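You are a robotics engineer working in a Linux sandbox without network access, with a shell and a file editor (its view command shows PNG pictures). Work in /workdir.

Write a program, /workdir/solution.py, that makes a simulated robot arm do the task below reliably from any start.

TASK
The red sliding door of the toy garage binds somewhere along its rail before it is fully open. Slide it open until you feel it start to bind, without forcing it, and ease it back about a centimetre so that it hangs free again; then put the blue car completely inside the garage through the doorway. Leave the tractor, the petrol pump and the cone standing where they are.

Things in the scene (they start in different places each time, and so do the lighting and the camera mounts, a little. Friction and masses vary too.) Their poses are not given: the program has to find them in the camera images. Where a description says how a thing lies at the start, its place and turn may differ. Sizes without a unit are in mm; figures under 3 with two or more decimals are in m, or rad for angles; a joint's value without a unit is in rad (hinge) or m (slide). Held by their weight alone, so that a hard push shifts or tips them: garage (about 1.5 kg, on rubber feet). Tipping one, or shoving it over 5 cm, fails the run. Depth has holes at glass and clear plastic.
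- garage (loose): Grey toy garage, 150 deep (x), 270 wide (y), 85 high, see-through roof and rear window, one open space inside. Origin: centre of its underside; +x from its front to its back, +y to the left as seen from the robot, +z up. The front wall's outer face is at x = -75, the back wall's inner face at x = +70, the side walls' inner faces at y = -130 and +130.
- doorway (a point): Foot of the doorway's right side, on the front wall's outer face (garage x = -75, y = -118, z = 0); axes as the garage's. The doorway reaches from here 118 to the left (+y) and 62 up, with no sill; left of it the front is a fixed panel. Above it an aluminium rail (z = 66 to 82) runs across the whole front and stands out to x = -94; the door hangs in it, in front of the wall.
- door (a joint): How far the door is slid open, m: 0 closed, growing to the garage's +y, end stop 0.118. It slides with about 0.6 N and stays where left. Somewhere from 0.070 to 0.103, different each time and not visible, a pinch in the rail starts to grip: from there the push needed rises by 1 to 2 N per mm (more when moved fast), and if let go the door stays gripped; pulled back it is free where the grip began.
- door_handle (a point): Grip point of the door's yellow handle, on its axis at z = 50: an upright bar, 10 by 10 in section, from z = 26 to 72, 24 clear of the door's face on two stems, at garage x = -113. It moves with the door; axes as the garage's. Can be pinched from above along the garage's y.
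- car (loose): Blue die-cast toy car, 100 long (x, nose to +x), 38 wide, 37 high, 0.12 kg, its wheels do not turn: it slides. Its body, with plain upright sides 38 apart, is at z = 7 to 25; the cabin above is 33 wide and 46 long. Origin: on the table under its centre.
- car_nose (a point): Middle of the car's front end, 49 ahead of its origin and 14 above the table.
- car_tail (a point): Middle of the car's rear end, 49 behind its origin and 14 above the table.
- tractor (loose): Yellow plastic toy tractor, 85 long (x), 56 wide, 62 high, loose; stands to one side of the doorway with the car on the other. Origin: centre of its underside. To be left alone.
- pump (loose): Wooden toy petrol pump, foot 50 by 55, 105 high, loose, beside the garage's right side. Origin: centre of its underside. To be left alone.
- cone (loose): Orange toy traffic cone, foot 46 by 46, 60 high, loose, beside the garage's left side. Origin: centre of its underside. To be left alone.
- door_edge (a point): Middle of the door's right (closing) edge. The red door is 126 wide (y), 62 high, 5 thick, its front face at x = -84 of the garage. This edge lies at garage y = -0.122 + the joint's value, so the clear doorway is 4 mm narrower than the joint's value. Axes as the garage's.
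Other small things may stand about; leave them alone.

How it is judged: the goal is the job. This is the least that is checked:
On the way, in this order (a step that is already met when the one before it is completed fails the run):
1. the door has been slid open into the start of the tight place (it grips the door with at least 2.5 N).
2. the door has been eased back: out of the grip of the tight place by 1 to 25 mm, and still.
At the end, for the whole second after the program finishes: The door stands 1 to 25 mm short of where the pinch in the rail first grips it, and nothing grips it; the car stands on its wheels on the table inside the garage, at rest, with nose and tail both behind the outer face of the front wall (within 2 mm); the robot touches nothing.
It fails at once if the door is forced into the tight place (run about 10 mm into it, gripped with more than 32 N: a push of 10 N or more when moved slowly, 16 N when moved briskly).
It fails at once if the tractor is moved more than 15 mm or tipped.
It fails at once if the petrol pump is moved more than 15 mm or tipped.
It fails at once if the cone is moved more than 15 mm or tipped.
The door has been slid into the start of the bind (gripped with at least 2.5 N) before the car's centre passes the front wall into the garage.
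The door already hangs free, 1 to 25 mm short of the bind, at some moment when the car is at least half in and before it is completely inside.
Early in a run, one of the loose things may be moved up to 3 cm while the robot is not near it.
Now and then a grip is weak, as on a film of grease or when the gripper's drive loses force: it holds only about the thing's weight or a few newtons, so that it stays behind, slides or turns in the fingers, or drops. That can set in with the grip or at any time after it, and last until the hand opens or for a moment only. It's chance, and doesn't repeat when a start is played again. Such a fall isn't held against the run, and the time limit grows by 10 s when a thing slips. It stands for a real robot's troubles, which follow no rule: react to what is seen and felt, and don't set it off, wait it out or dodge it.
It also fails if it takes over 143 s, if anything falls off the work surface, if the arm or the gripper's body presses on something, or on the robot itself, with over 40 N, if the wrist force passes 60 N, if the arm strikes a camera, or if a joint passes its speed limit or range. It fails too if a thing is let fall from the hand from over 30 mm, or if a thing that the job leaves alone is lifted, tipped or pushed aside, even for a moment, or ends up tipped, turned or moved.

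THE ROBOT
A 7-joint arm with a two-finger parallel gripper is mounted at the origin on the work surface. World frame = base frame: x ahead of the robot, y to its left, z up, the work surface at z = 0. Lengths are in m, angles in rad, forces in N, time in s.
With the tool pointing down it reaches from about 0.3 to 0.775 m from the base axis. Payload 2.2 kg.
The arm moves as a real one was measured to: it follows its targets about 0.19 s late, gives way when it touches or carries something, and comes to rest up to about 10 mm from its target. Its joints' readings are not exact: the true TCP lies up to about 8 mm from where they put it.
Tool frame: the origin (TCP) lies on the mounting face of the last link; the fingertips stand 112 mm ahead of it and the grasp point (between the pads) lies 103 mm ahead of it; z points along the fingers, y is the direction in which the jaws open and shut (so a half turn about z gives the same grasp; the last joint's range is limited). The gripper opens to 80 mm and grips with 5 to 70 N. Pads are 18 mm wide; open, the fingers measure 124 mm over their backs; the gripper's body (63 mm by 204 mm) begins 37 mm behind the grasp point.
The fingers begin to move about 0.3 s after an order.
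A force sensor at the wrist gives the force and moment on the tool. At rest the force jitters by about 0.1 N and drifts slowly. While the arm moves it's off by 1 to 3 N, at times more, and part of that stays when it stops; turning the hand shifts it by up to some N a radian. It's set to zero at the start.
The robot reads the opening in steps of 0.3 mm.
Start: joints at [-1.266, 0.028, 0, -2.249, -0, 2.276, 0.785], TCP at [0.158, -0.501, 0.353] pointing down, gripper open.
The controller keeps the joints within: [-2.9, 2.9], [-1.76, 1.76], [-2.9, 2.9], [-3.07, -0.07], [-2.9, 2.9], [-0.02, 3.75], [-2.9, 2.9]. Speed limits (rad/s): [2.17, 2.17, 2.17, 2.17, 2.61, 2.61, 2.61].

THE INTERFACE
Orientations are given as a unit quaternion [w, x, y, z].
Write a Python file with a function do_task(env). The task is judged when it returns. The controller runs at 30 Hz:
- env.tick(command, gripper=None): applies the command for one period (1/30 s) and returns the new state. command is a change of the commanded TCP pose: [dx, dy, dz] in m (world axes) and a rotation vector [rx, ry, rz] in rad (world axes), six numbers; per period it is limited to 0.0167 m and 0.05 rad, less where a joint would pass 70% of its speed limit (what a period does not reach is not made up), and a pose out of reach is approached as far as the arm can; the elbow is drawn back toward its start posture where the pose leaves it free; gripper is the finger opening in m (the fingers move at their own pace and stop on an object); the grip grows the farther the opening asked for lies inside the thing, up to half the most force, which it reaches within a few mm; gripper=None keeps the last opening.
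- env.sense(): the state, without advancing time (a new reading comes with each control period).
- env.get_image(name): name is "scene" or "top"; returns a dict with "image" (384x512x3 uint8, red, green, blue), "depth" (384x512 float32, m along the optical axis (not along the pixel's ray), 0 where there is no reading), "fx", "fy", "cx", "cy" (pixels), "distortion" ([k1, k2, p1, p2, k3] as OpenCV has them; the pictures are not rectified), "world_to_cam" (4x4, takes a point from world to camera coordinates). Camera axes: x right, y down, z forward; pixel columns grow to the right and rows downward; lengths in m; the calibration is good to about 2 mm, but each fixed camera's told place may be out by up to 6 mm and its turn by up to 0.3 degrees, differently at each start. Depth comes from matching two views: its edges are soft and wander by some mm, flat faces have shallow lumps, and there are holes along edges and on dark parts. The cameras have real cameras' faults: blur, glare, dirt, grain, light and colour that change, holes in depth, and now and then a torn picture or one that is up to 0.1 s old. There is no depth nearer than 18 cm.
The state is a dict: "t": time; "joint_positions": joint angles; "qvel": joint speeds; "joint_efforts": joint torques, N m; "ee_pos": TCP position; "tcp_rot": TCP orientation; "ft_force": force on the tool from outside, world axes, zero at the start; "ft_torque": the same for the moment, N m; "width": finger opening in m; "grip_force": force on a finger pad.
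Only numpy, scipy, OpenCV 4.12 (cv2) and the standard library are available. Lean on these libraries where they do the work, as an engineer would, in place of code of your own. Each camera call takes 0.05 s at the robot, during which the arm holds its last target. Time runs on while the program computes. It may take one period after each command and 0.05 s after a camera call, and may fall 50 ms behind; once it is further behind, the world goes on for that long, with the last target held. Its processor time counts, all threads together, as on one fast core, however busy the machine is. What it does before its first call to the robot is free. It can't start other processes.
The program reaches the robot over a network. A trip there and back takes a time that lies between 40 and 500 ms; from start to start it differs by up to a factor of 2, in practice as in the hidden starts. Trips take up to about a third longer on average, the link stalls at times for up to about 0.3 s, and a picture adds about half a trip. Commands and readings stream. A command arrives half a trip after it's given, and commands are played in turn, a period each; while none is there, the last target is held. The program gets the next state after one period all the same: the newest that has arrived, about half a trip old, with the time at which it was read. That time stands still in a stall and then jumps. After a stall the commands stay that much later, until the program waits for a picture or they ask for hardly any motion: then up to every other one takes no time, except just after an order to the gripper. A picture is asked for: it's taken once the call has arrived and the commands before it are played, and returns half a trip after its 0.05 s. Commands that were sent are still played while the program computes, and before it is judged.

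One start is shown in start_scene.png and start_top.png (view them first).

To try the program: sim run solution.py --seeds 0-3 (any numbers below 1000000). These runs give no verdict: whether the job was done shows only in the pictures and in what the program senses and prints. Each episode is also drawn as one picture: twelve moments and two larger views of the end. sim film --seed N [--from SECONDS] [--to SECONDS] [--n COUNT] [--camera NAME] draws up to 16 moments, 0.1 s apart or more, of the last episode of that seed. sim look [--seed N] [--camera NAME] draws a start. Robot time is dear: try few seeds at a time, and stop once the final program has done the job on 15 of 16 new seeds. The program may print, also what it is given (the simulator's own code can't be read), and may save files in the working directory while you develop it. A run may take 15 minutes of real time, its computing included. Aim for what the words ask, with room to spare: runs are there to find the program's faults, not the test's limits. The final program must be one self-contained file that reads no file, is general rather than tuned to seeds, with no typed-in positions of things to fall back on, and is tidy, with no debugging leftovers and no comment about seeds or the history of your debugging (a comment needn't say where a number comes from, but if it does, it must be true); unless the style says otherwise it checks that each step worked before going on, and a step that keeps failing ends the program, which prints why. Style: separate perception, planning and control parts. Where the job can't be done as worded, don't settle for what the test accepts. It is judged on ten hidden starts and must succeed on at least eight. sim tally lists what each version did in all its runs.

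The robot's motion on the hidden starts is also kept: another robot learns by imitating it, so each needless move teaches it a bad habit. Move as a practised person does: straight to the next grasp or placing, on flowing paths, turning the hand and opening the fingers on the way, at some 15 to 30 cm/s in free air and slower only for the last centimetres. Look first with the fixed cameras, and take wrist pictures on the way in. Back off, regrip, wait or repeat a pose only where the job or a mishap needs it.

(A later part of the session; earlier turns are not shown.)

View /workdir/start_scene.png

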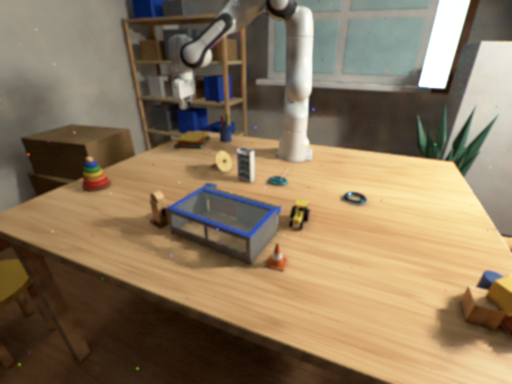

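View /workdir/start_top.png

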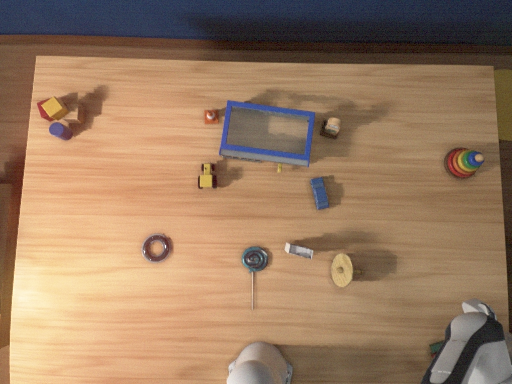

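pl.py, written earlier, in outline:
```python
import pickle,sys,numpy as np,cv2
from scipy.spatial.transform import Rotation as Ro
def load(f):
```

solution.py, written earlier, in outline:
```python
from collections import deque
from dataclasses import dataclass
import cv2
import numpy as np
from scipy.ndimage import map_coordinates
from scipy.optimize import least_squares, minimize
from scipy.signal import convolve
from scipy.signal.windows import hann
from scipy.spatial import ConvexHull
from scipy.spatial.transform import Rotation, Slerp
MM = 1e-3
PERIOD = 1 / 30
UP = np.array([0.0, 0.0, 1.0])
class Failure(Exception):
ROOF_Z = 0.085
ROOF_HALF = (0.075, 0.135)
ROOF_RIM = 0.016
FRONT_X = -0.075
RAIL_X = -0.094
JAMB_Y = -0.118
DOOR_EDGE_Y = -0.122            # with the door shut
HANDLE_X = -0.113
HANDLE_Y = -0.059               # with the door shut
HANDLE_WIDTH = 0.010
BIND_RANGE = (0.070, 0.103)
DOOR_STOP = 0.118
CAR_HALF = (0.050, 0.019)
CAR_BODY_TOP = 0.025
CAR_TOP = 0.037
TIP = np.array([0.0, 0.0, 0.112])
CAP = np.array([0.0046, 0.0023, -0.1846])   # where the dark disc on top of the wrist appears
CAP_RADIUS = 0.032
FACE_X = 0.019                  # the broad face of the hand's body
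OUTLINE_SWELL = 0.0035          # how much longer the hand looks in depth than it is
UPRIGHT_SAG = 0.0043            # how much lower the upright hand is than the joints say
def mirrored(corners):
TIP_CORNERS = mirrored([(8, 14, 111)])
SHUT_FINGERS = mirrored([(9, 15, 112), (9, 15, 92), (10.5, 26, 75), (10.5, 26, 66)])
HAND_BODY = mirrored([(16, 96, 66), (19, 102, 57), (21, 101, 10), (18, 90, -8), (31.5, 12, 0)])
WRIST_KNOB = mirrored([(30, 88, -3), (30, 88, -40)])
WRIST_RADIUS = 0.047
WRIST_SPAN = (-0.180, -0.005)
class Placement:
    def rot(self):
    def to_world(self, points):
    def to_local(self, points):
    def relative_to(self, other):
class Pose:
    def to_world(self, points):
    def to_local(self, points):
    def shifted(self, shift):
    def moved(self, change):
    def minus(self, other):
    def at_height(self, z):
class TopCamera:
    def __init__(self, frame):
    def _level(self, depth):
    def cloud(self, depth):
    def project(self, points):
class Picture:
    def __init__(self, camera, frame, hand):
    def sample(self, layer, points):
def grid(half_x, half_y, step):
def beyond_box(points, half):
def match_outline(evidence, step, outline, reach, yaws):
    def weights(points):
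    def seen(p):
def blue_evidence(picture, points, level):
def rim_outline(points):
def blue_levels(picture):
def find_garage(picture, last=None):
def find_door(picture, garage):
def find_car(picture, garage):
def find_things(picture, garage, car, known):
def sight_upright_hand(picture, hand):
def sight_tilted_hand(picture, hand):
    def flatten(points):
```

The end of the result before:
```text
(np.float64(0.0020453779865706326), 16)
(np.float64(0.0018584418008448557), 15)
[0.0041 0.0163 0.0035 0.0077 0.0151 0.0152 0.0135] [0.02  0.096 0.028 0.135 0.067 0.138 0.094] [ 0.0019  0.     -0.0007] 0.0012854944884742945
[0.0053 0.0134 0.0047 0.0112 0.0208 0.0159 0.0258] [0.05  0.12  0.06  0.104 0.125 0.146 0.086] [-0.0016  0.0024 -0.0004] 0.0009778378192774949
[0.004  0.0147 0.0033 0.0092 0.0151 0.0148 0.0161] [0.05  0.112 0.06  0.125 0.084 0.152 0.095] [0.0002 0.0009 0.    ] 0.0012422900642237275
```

```bash
cd /workdir; sed -i 's/^JOINT_DRAG = .*/JOINT_DRAG = np.array([0.0038, 0.0125, 0.003, 0.008, 0.014, 0.014, 0.014])/; s/^JOINT_LAG = .*/JOINT_LAG = np.array([0.0, 0.065, 0.01, 0.075, 0.03, 0.095, 0.04])/' solution.py
cat > ana.py <<'E'
# true-path clearances (model hand on the measured, camera-corrected path) and things' displacement
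import sys,pickle,glob,os
from solution import *
from pl import load
np.set_printoptions(precision=1,suppress=True,linewidth=200)
for f in sys.argv[1:]:
    L,D=load(f);S=L['steps'];g=Placement(*L['garage']);cam=TopCamera(L['pics'][0][0])
    def pic(k):
        fr,s,off,_=L['pics'][k];rot=Rotation.from_quat(np.roll(s['tcp_rot'],-1));return Picture(cam,fr,Pose(s['ee_pos']+rot.apply(TIP)+off,rot))
    p0=pic(0);g0=find_garage(p0);c0,_=find_car(p0,g0);th=find_things(p0,g0,c0,np.empty((0,3)))
    R=Rotation.from_quat([s['rot'] for s in S]).as_matrix();T=np.array([s['tip'] for s in S])
    c=np.concatenate([clearance(R[i:i+50],T[i:i+50],th) for i in range(0,len(S),50)])/MM
    i0=L['pics'][2][3]+45;e=g.to_world(garage_edges(L['door'][0]));cg=clearance(R[i0:],T[i0:],e)/MM
    zt=((R[:,2]@(np.vstack([TIP_CORNERS,HAND_BODY])-TIP).T).min(1)+T[:,2])/MM
    q=D['q'];F=np.linalg.norm(D['F']-np.median(D['F'],0),axis=1)
    print(f[-13:],'T %.0f'%D['t'][-1],'things %.0f@%.1f'%(c.min(),D['t'][c.argmin()]),'garage %.0f@%.1f'%(cg.min(),D['t'][i0+cg.argmin()]),'table %.0f@%.1f'%(zt.min(),D['t'][zt.argmin()]),'q5max %.2f q7min %.2f q4min %.2f q3 %.2f'%(q[:,4].max(),q[:,6].min(),q[:,3].min(),abs(q[150:,2]).max()),'F %.1f@%.1f'%(F.max(),D['t'][F.argmax()]))
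E
cat > go.sh <<'E'
cat solution.py wrap.txt > dev.py; sim run dev.py --seeds $1 > out.txt; grep -v -e drawn out.txt | cut -c1-170; python3 ana.py $(grep -o 'data/r_.*pkl' out.txt)
E
sh go.sh 5-8
```

```text
seed 5: ran (45.47 s, 0.59 s of it while the program computed)
  peaks (forces smoothed over 0.04 s; joint_speed as a share of its limit): {'wrist_N': 5.36, 'joint_speed': 0.45}
  printed:
    t0.5 look gar [631.5  19. ] -5.2 off [ 0.   0.  -4.3] car [-158.8 -198.6] 19.8 door 1.5 bind None q5 0.00
    t4.7 look gar [631.9  19.2] -5.1 off [-6.7  2.  -4.9] car [-159.9 -198.3] 19.6 door 1.5 bind None q5 -0.15
    t15.7 look gar [632.  19.] -5.2 off [-6.7  2.  -4.9] car [-158.9 -198.7] 20.4 door 72.8 bind 84.1 q5 -0.02
       plan end -104 thing 100 gar 7 [[12, 2, -1], [17, 9, -2]] [-113.  -81.   13.]
    t33.8 look gar [631.4  19. ] -5.2 off [-1.8  1.3 -2.6] car [-53.3 -73.9] 5.0 door 75.1 bind 84.1 q5 2.55
       plan end -67 thing 100 gar 6 [[54, 13, 4], [57, 14, 3]] [-73. -71.  14.]
    t43.8 look gar [631.5  19.1] -5.2 off [-1.8  1.3 -2.6] car [-15.4 -71.5] 7.8 door 73.7 bind 84.1 q5 2.67
    Done: the door binds at 84 mm and stands at 74 mm; the car is 7 mm behind the front wall's face.
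    /workdir/data/r_215560151.pkl
seed 6: ran (49.83 s, 0.81 s of it while the program computed)
  peaks (forces smoothed over 0.04 s; joint_speed as a share of its limit): {'wrist_N': 14.54, 'joint_speed': 0.59}
  printed:
    t0.4 look gar [ 693.8 -121.4] -2.8 off [ 0.   0.  -4.3] car [-168.2  174.9] -15.5 door 25.0 bind None q5 -0.00
    t4.2 look gar [ 694.1 -121.3] -2.7 off [-9.   5.1 -6.7] car [-168.4  175. ] -15.8 door 25.0 bind None q5 -0.16
    t15.6 look gar [ 694.  -121.4] -2.9 off [-9.   5.1 -6.7] car [-169.   174.5] -15.6 door 77.7 bind 89.1 q5 -0.02
       plan end -103 thing 13 gar 7 [[10, 1, -4], [18, 8, -9]] [-112.  -81.   15.]
    t34.0 look gar [ 693.7 -121.4] -2.7 off [-6.1  6.2 -8. ] car [-51.8 -74.9] 1.5 door 78.1 bind 89.1 q5 2.48
       plan end -69 thing 9 gar 1 [[43, 22, -10], [49, 10, -3]] [-76. -75.  13.]
    t42.5 look gar [ 693.8 -121.2] -2.7 off [-6.1  6.2 -8. ] car [-24.  -79.2] 9.9 door 77.7 bind 89.1 q5 2.02
       plan end -67 thing 10 gar 2 [[48, 11, -10], [50, 5, -7]] [-72. -93.  13.]
    Trouble parking the car: the hand met something.
    Stopped: the hand is not seen.
    /workdir/data/r_215567396.pkl
seed 7: ran (46.64 s, 0.52 s of it while the program computed)
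  peaks (forces smoothed over 0.04 s; joint_speed as a share of its limit): {'wrist_N': 5.16, 'joint_speed': 0.51}
  printed:
    t0.4 look gar [689.9  70.5] -6.1 off [ 0.   0.  -4.3] car [-161.9  158. ] -0.2 door 6.3 bind None q5 0.00
    t4.6 look gar [690.   70.6] -6.0 off [-10.9   0.9  -6.8] car [-161.7  158.7] -1.8 door 6.3 bind None q5 -0.18
    t17.3 look gar [689.8  70.4] -6.1 off [-10.9   0.9  -6.8] car [-161.9  158.5] -1.7 door 89.6 bind 100.4 q5 -0.02
       plan end -103 thing 13 gar 7 [[6, 1, -10], [19, 7, -7]] [-112.  -82.   15.]
    t34.5 look gar [689.9  70.5] -6.1 off [-8.2  1.  -5.2] car [-52.  -77.8] 0.3 door 89.1 bind 100.4 q5 2.53
       plan end -73 thing 11 gar 3 [[42, 23, -4], [42, 10, 6]] [-81. -84.  11.]
    t45.1 look gar [689.9  70.6] -6.1 off [-8.2  1.  -5.2] car [-18.8 -79.8] 12.6 door 88.1 bind 100.4 q5 2.43
    Done: the door binds at 100 mm and stands at 88 mm; the car is 3 mm behind the front wall's face.
    /workdir/data/r_215562864.pkl
seed 8: ran (27.07 s, 0.34 s of it while the program computed)
  peaks (forces smoothed over 0.04 s; joint_speed as a share of its limit): {'wrist_N': 8.06, 'joint_speed': 0.3}
  printed:
    t0.4 look gar [598.3  68.5] 6.4 off [ 0.   0.  -4.3] car [-162.  158.] -0.1 door 22.7 bind None q5 0.00
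    t4.7 look gar [598.7  68.6] 6.4 off [-4. -2. -5.] car [-163.8  158.5] -1.6 door 22.7 bind None q5 -0.14
    t15.0 look gar [597.5  71.7] 5.2 off [-4. -2. -5.] car [-166.2  151.9] -0.4 door 70.7 bind 82.7 q5 -0.03
    Trouble parking the car: the car slipped from the fingers.
    Stopped: the car is not seen.
    /workdir/data/r_215544343.pkl
4 run
215560151.pkl T 43 things 36@14.3 garage 6@41.4 table 5@37.6 q5max 2.73 q7min -2.16 q4min -2.75 q3 0.42 F 5.4@22.3
215567396.pkl T 46 things 8@39.5 garage -0@45.3 table 7@40.7 q5max 2.48 q7min -2.01 q4min -2.41 q3 0.63 F 13.9@44.2
215562864.pkl T 44 things 8@40.9 garage 0@42.4 table 4@42.0 q5max 2.62 q7min -2.07 q4min -2.58 q3 0.59 F 5.1@15.5
215544343.pkl T 23 things 56@7.0 garage 36@18.2 table 28@18.0 q5max 0.09 q7min 0.40 q4min -2.86 q3 0.29 F 12.9@19.9
```

```bash
cd /workdir; python3 pl.py data/r_215544343.pkl 14 28 v.png; python3 pl.py data/r_215562864.pkl 21 46 v2.png
```

View /workdir/v.png

View /workdir/v2.png

```bash
cd /workdir; grep drawn out.txt; sim film --seed 8 --from 17.5 --to 27 --n 12 --camera scene
```

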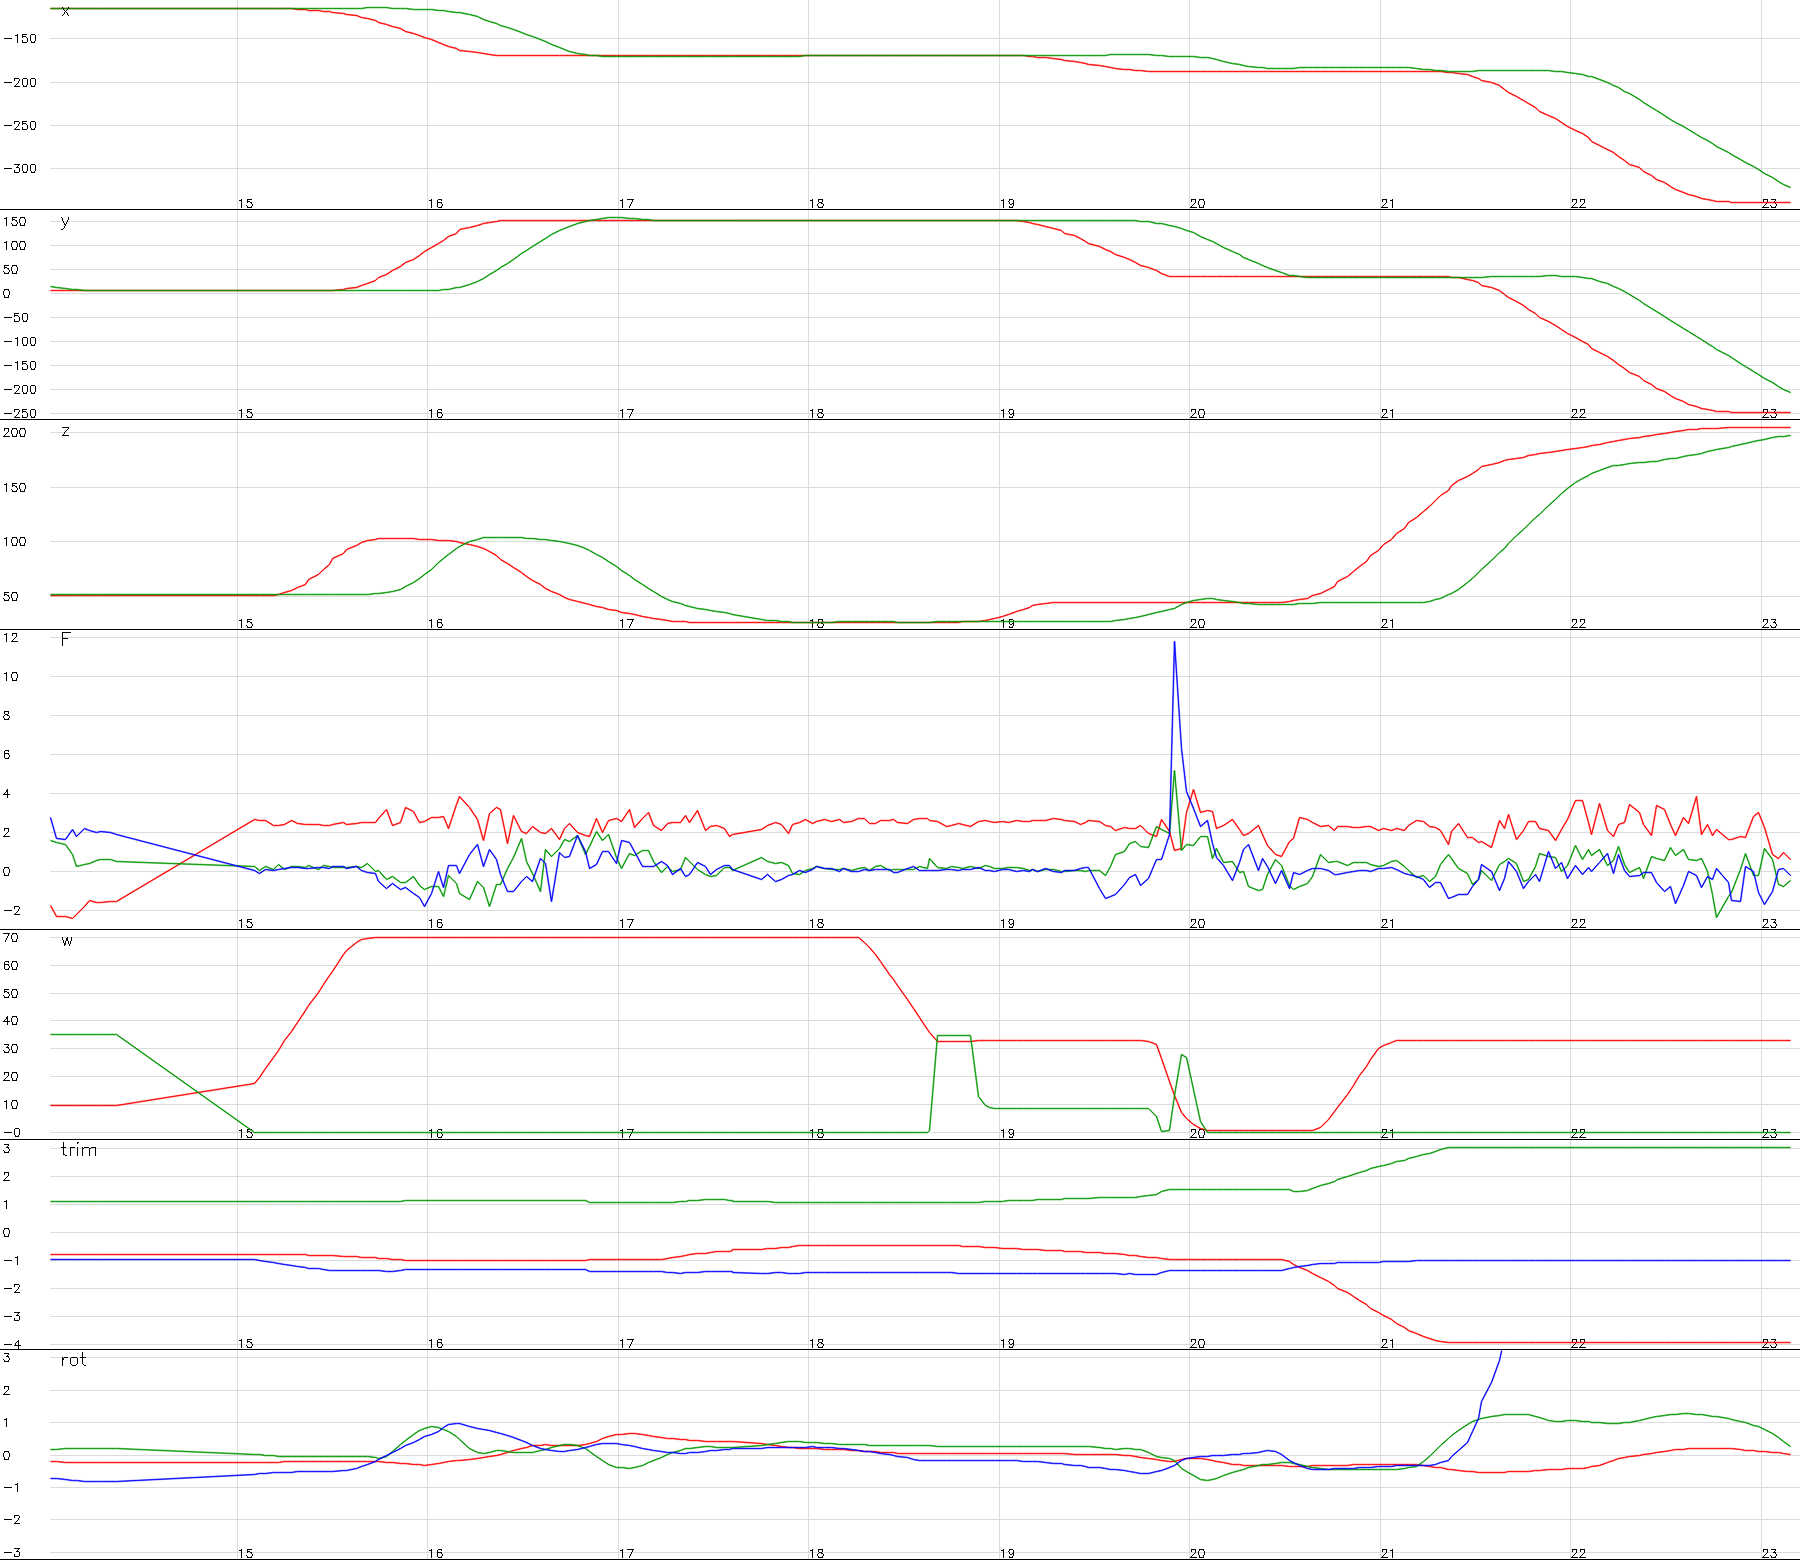

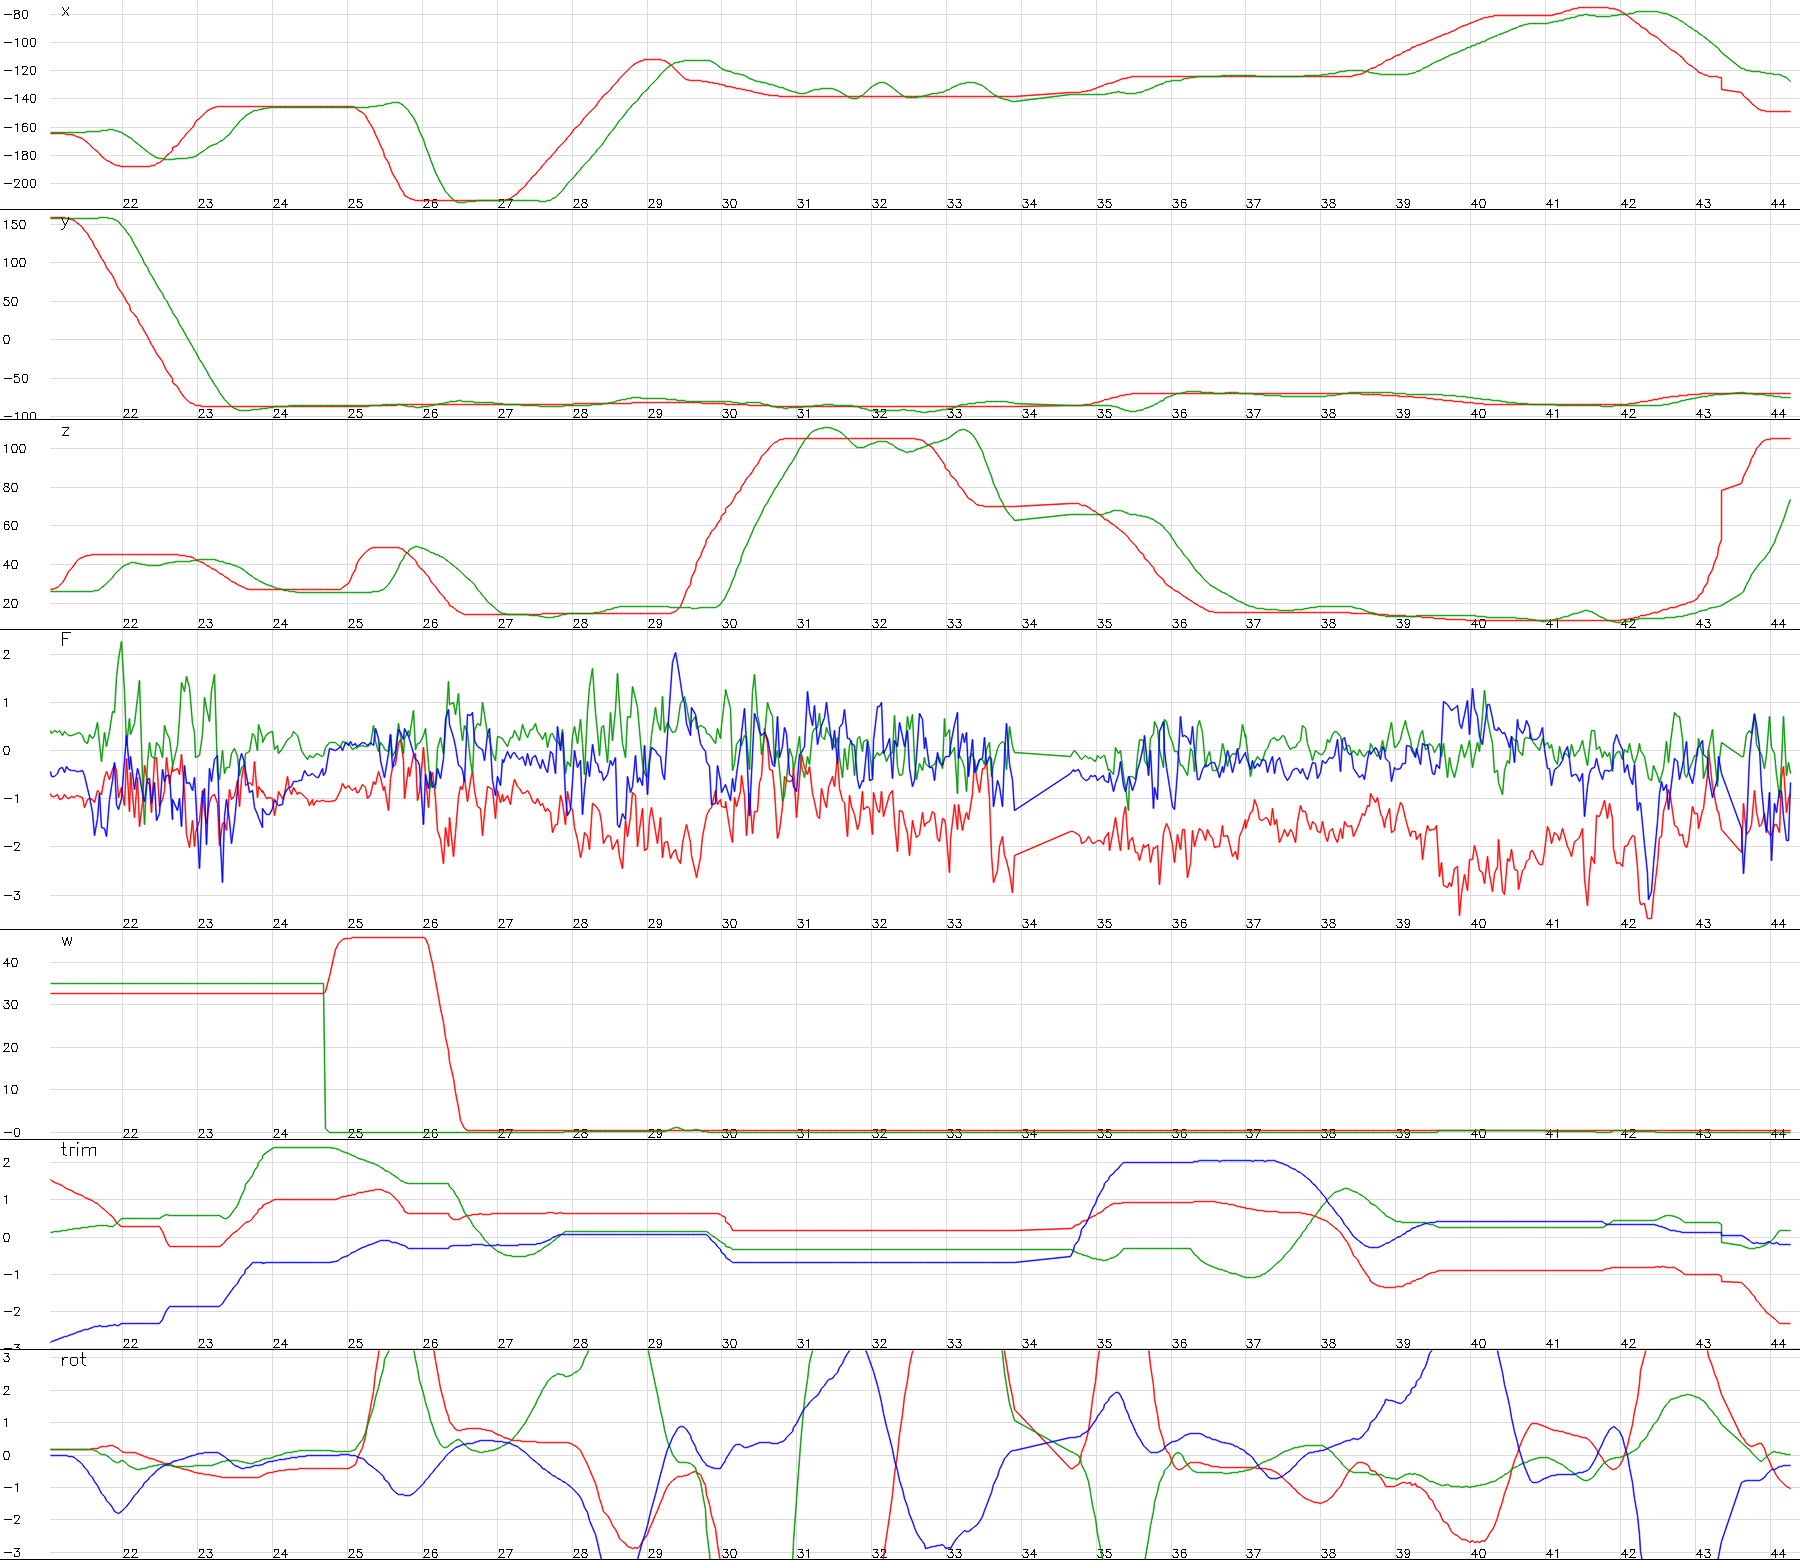

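```text
seed 5 drawn, picture: /workdir/pics/film_34_5.png
seed 6 drawn, picture: /workdir/pics/film_34_6.png
seed 7 drawn, picture: /workdir/pics/film_34_7.png
seed 8 drawn, picture: /workdir/pics/film_34_8.png
picture: /workdir/pics/part_0_8.png
```

View /workdir/pics/film_34_8.png

View /workdir/pics/part_0_8.png

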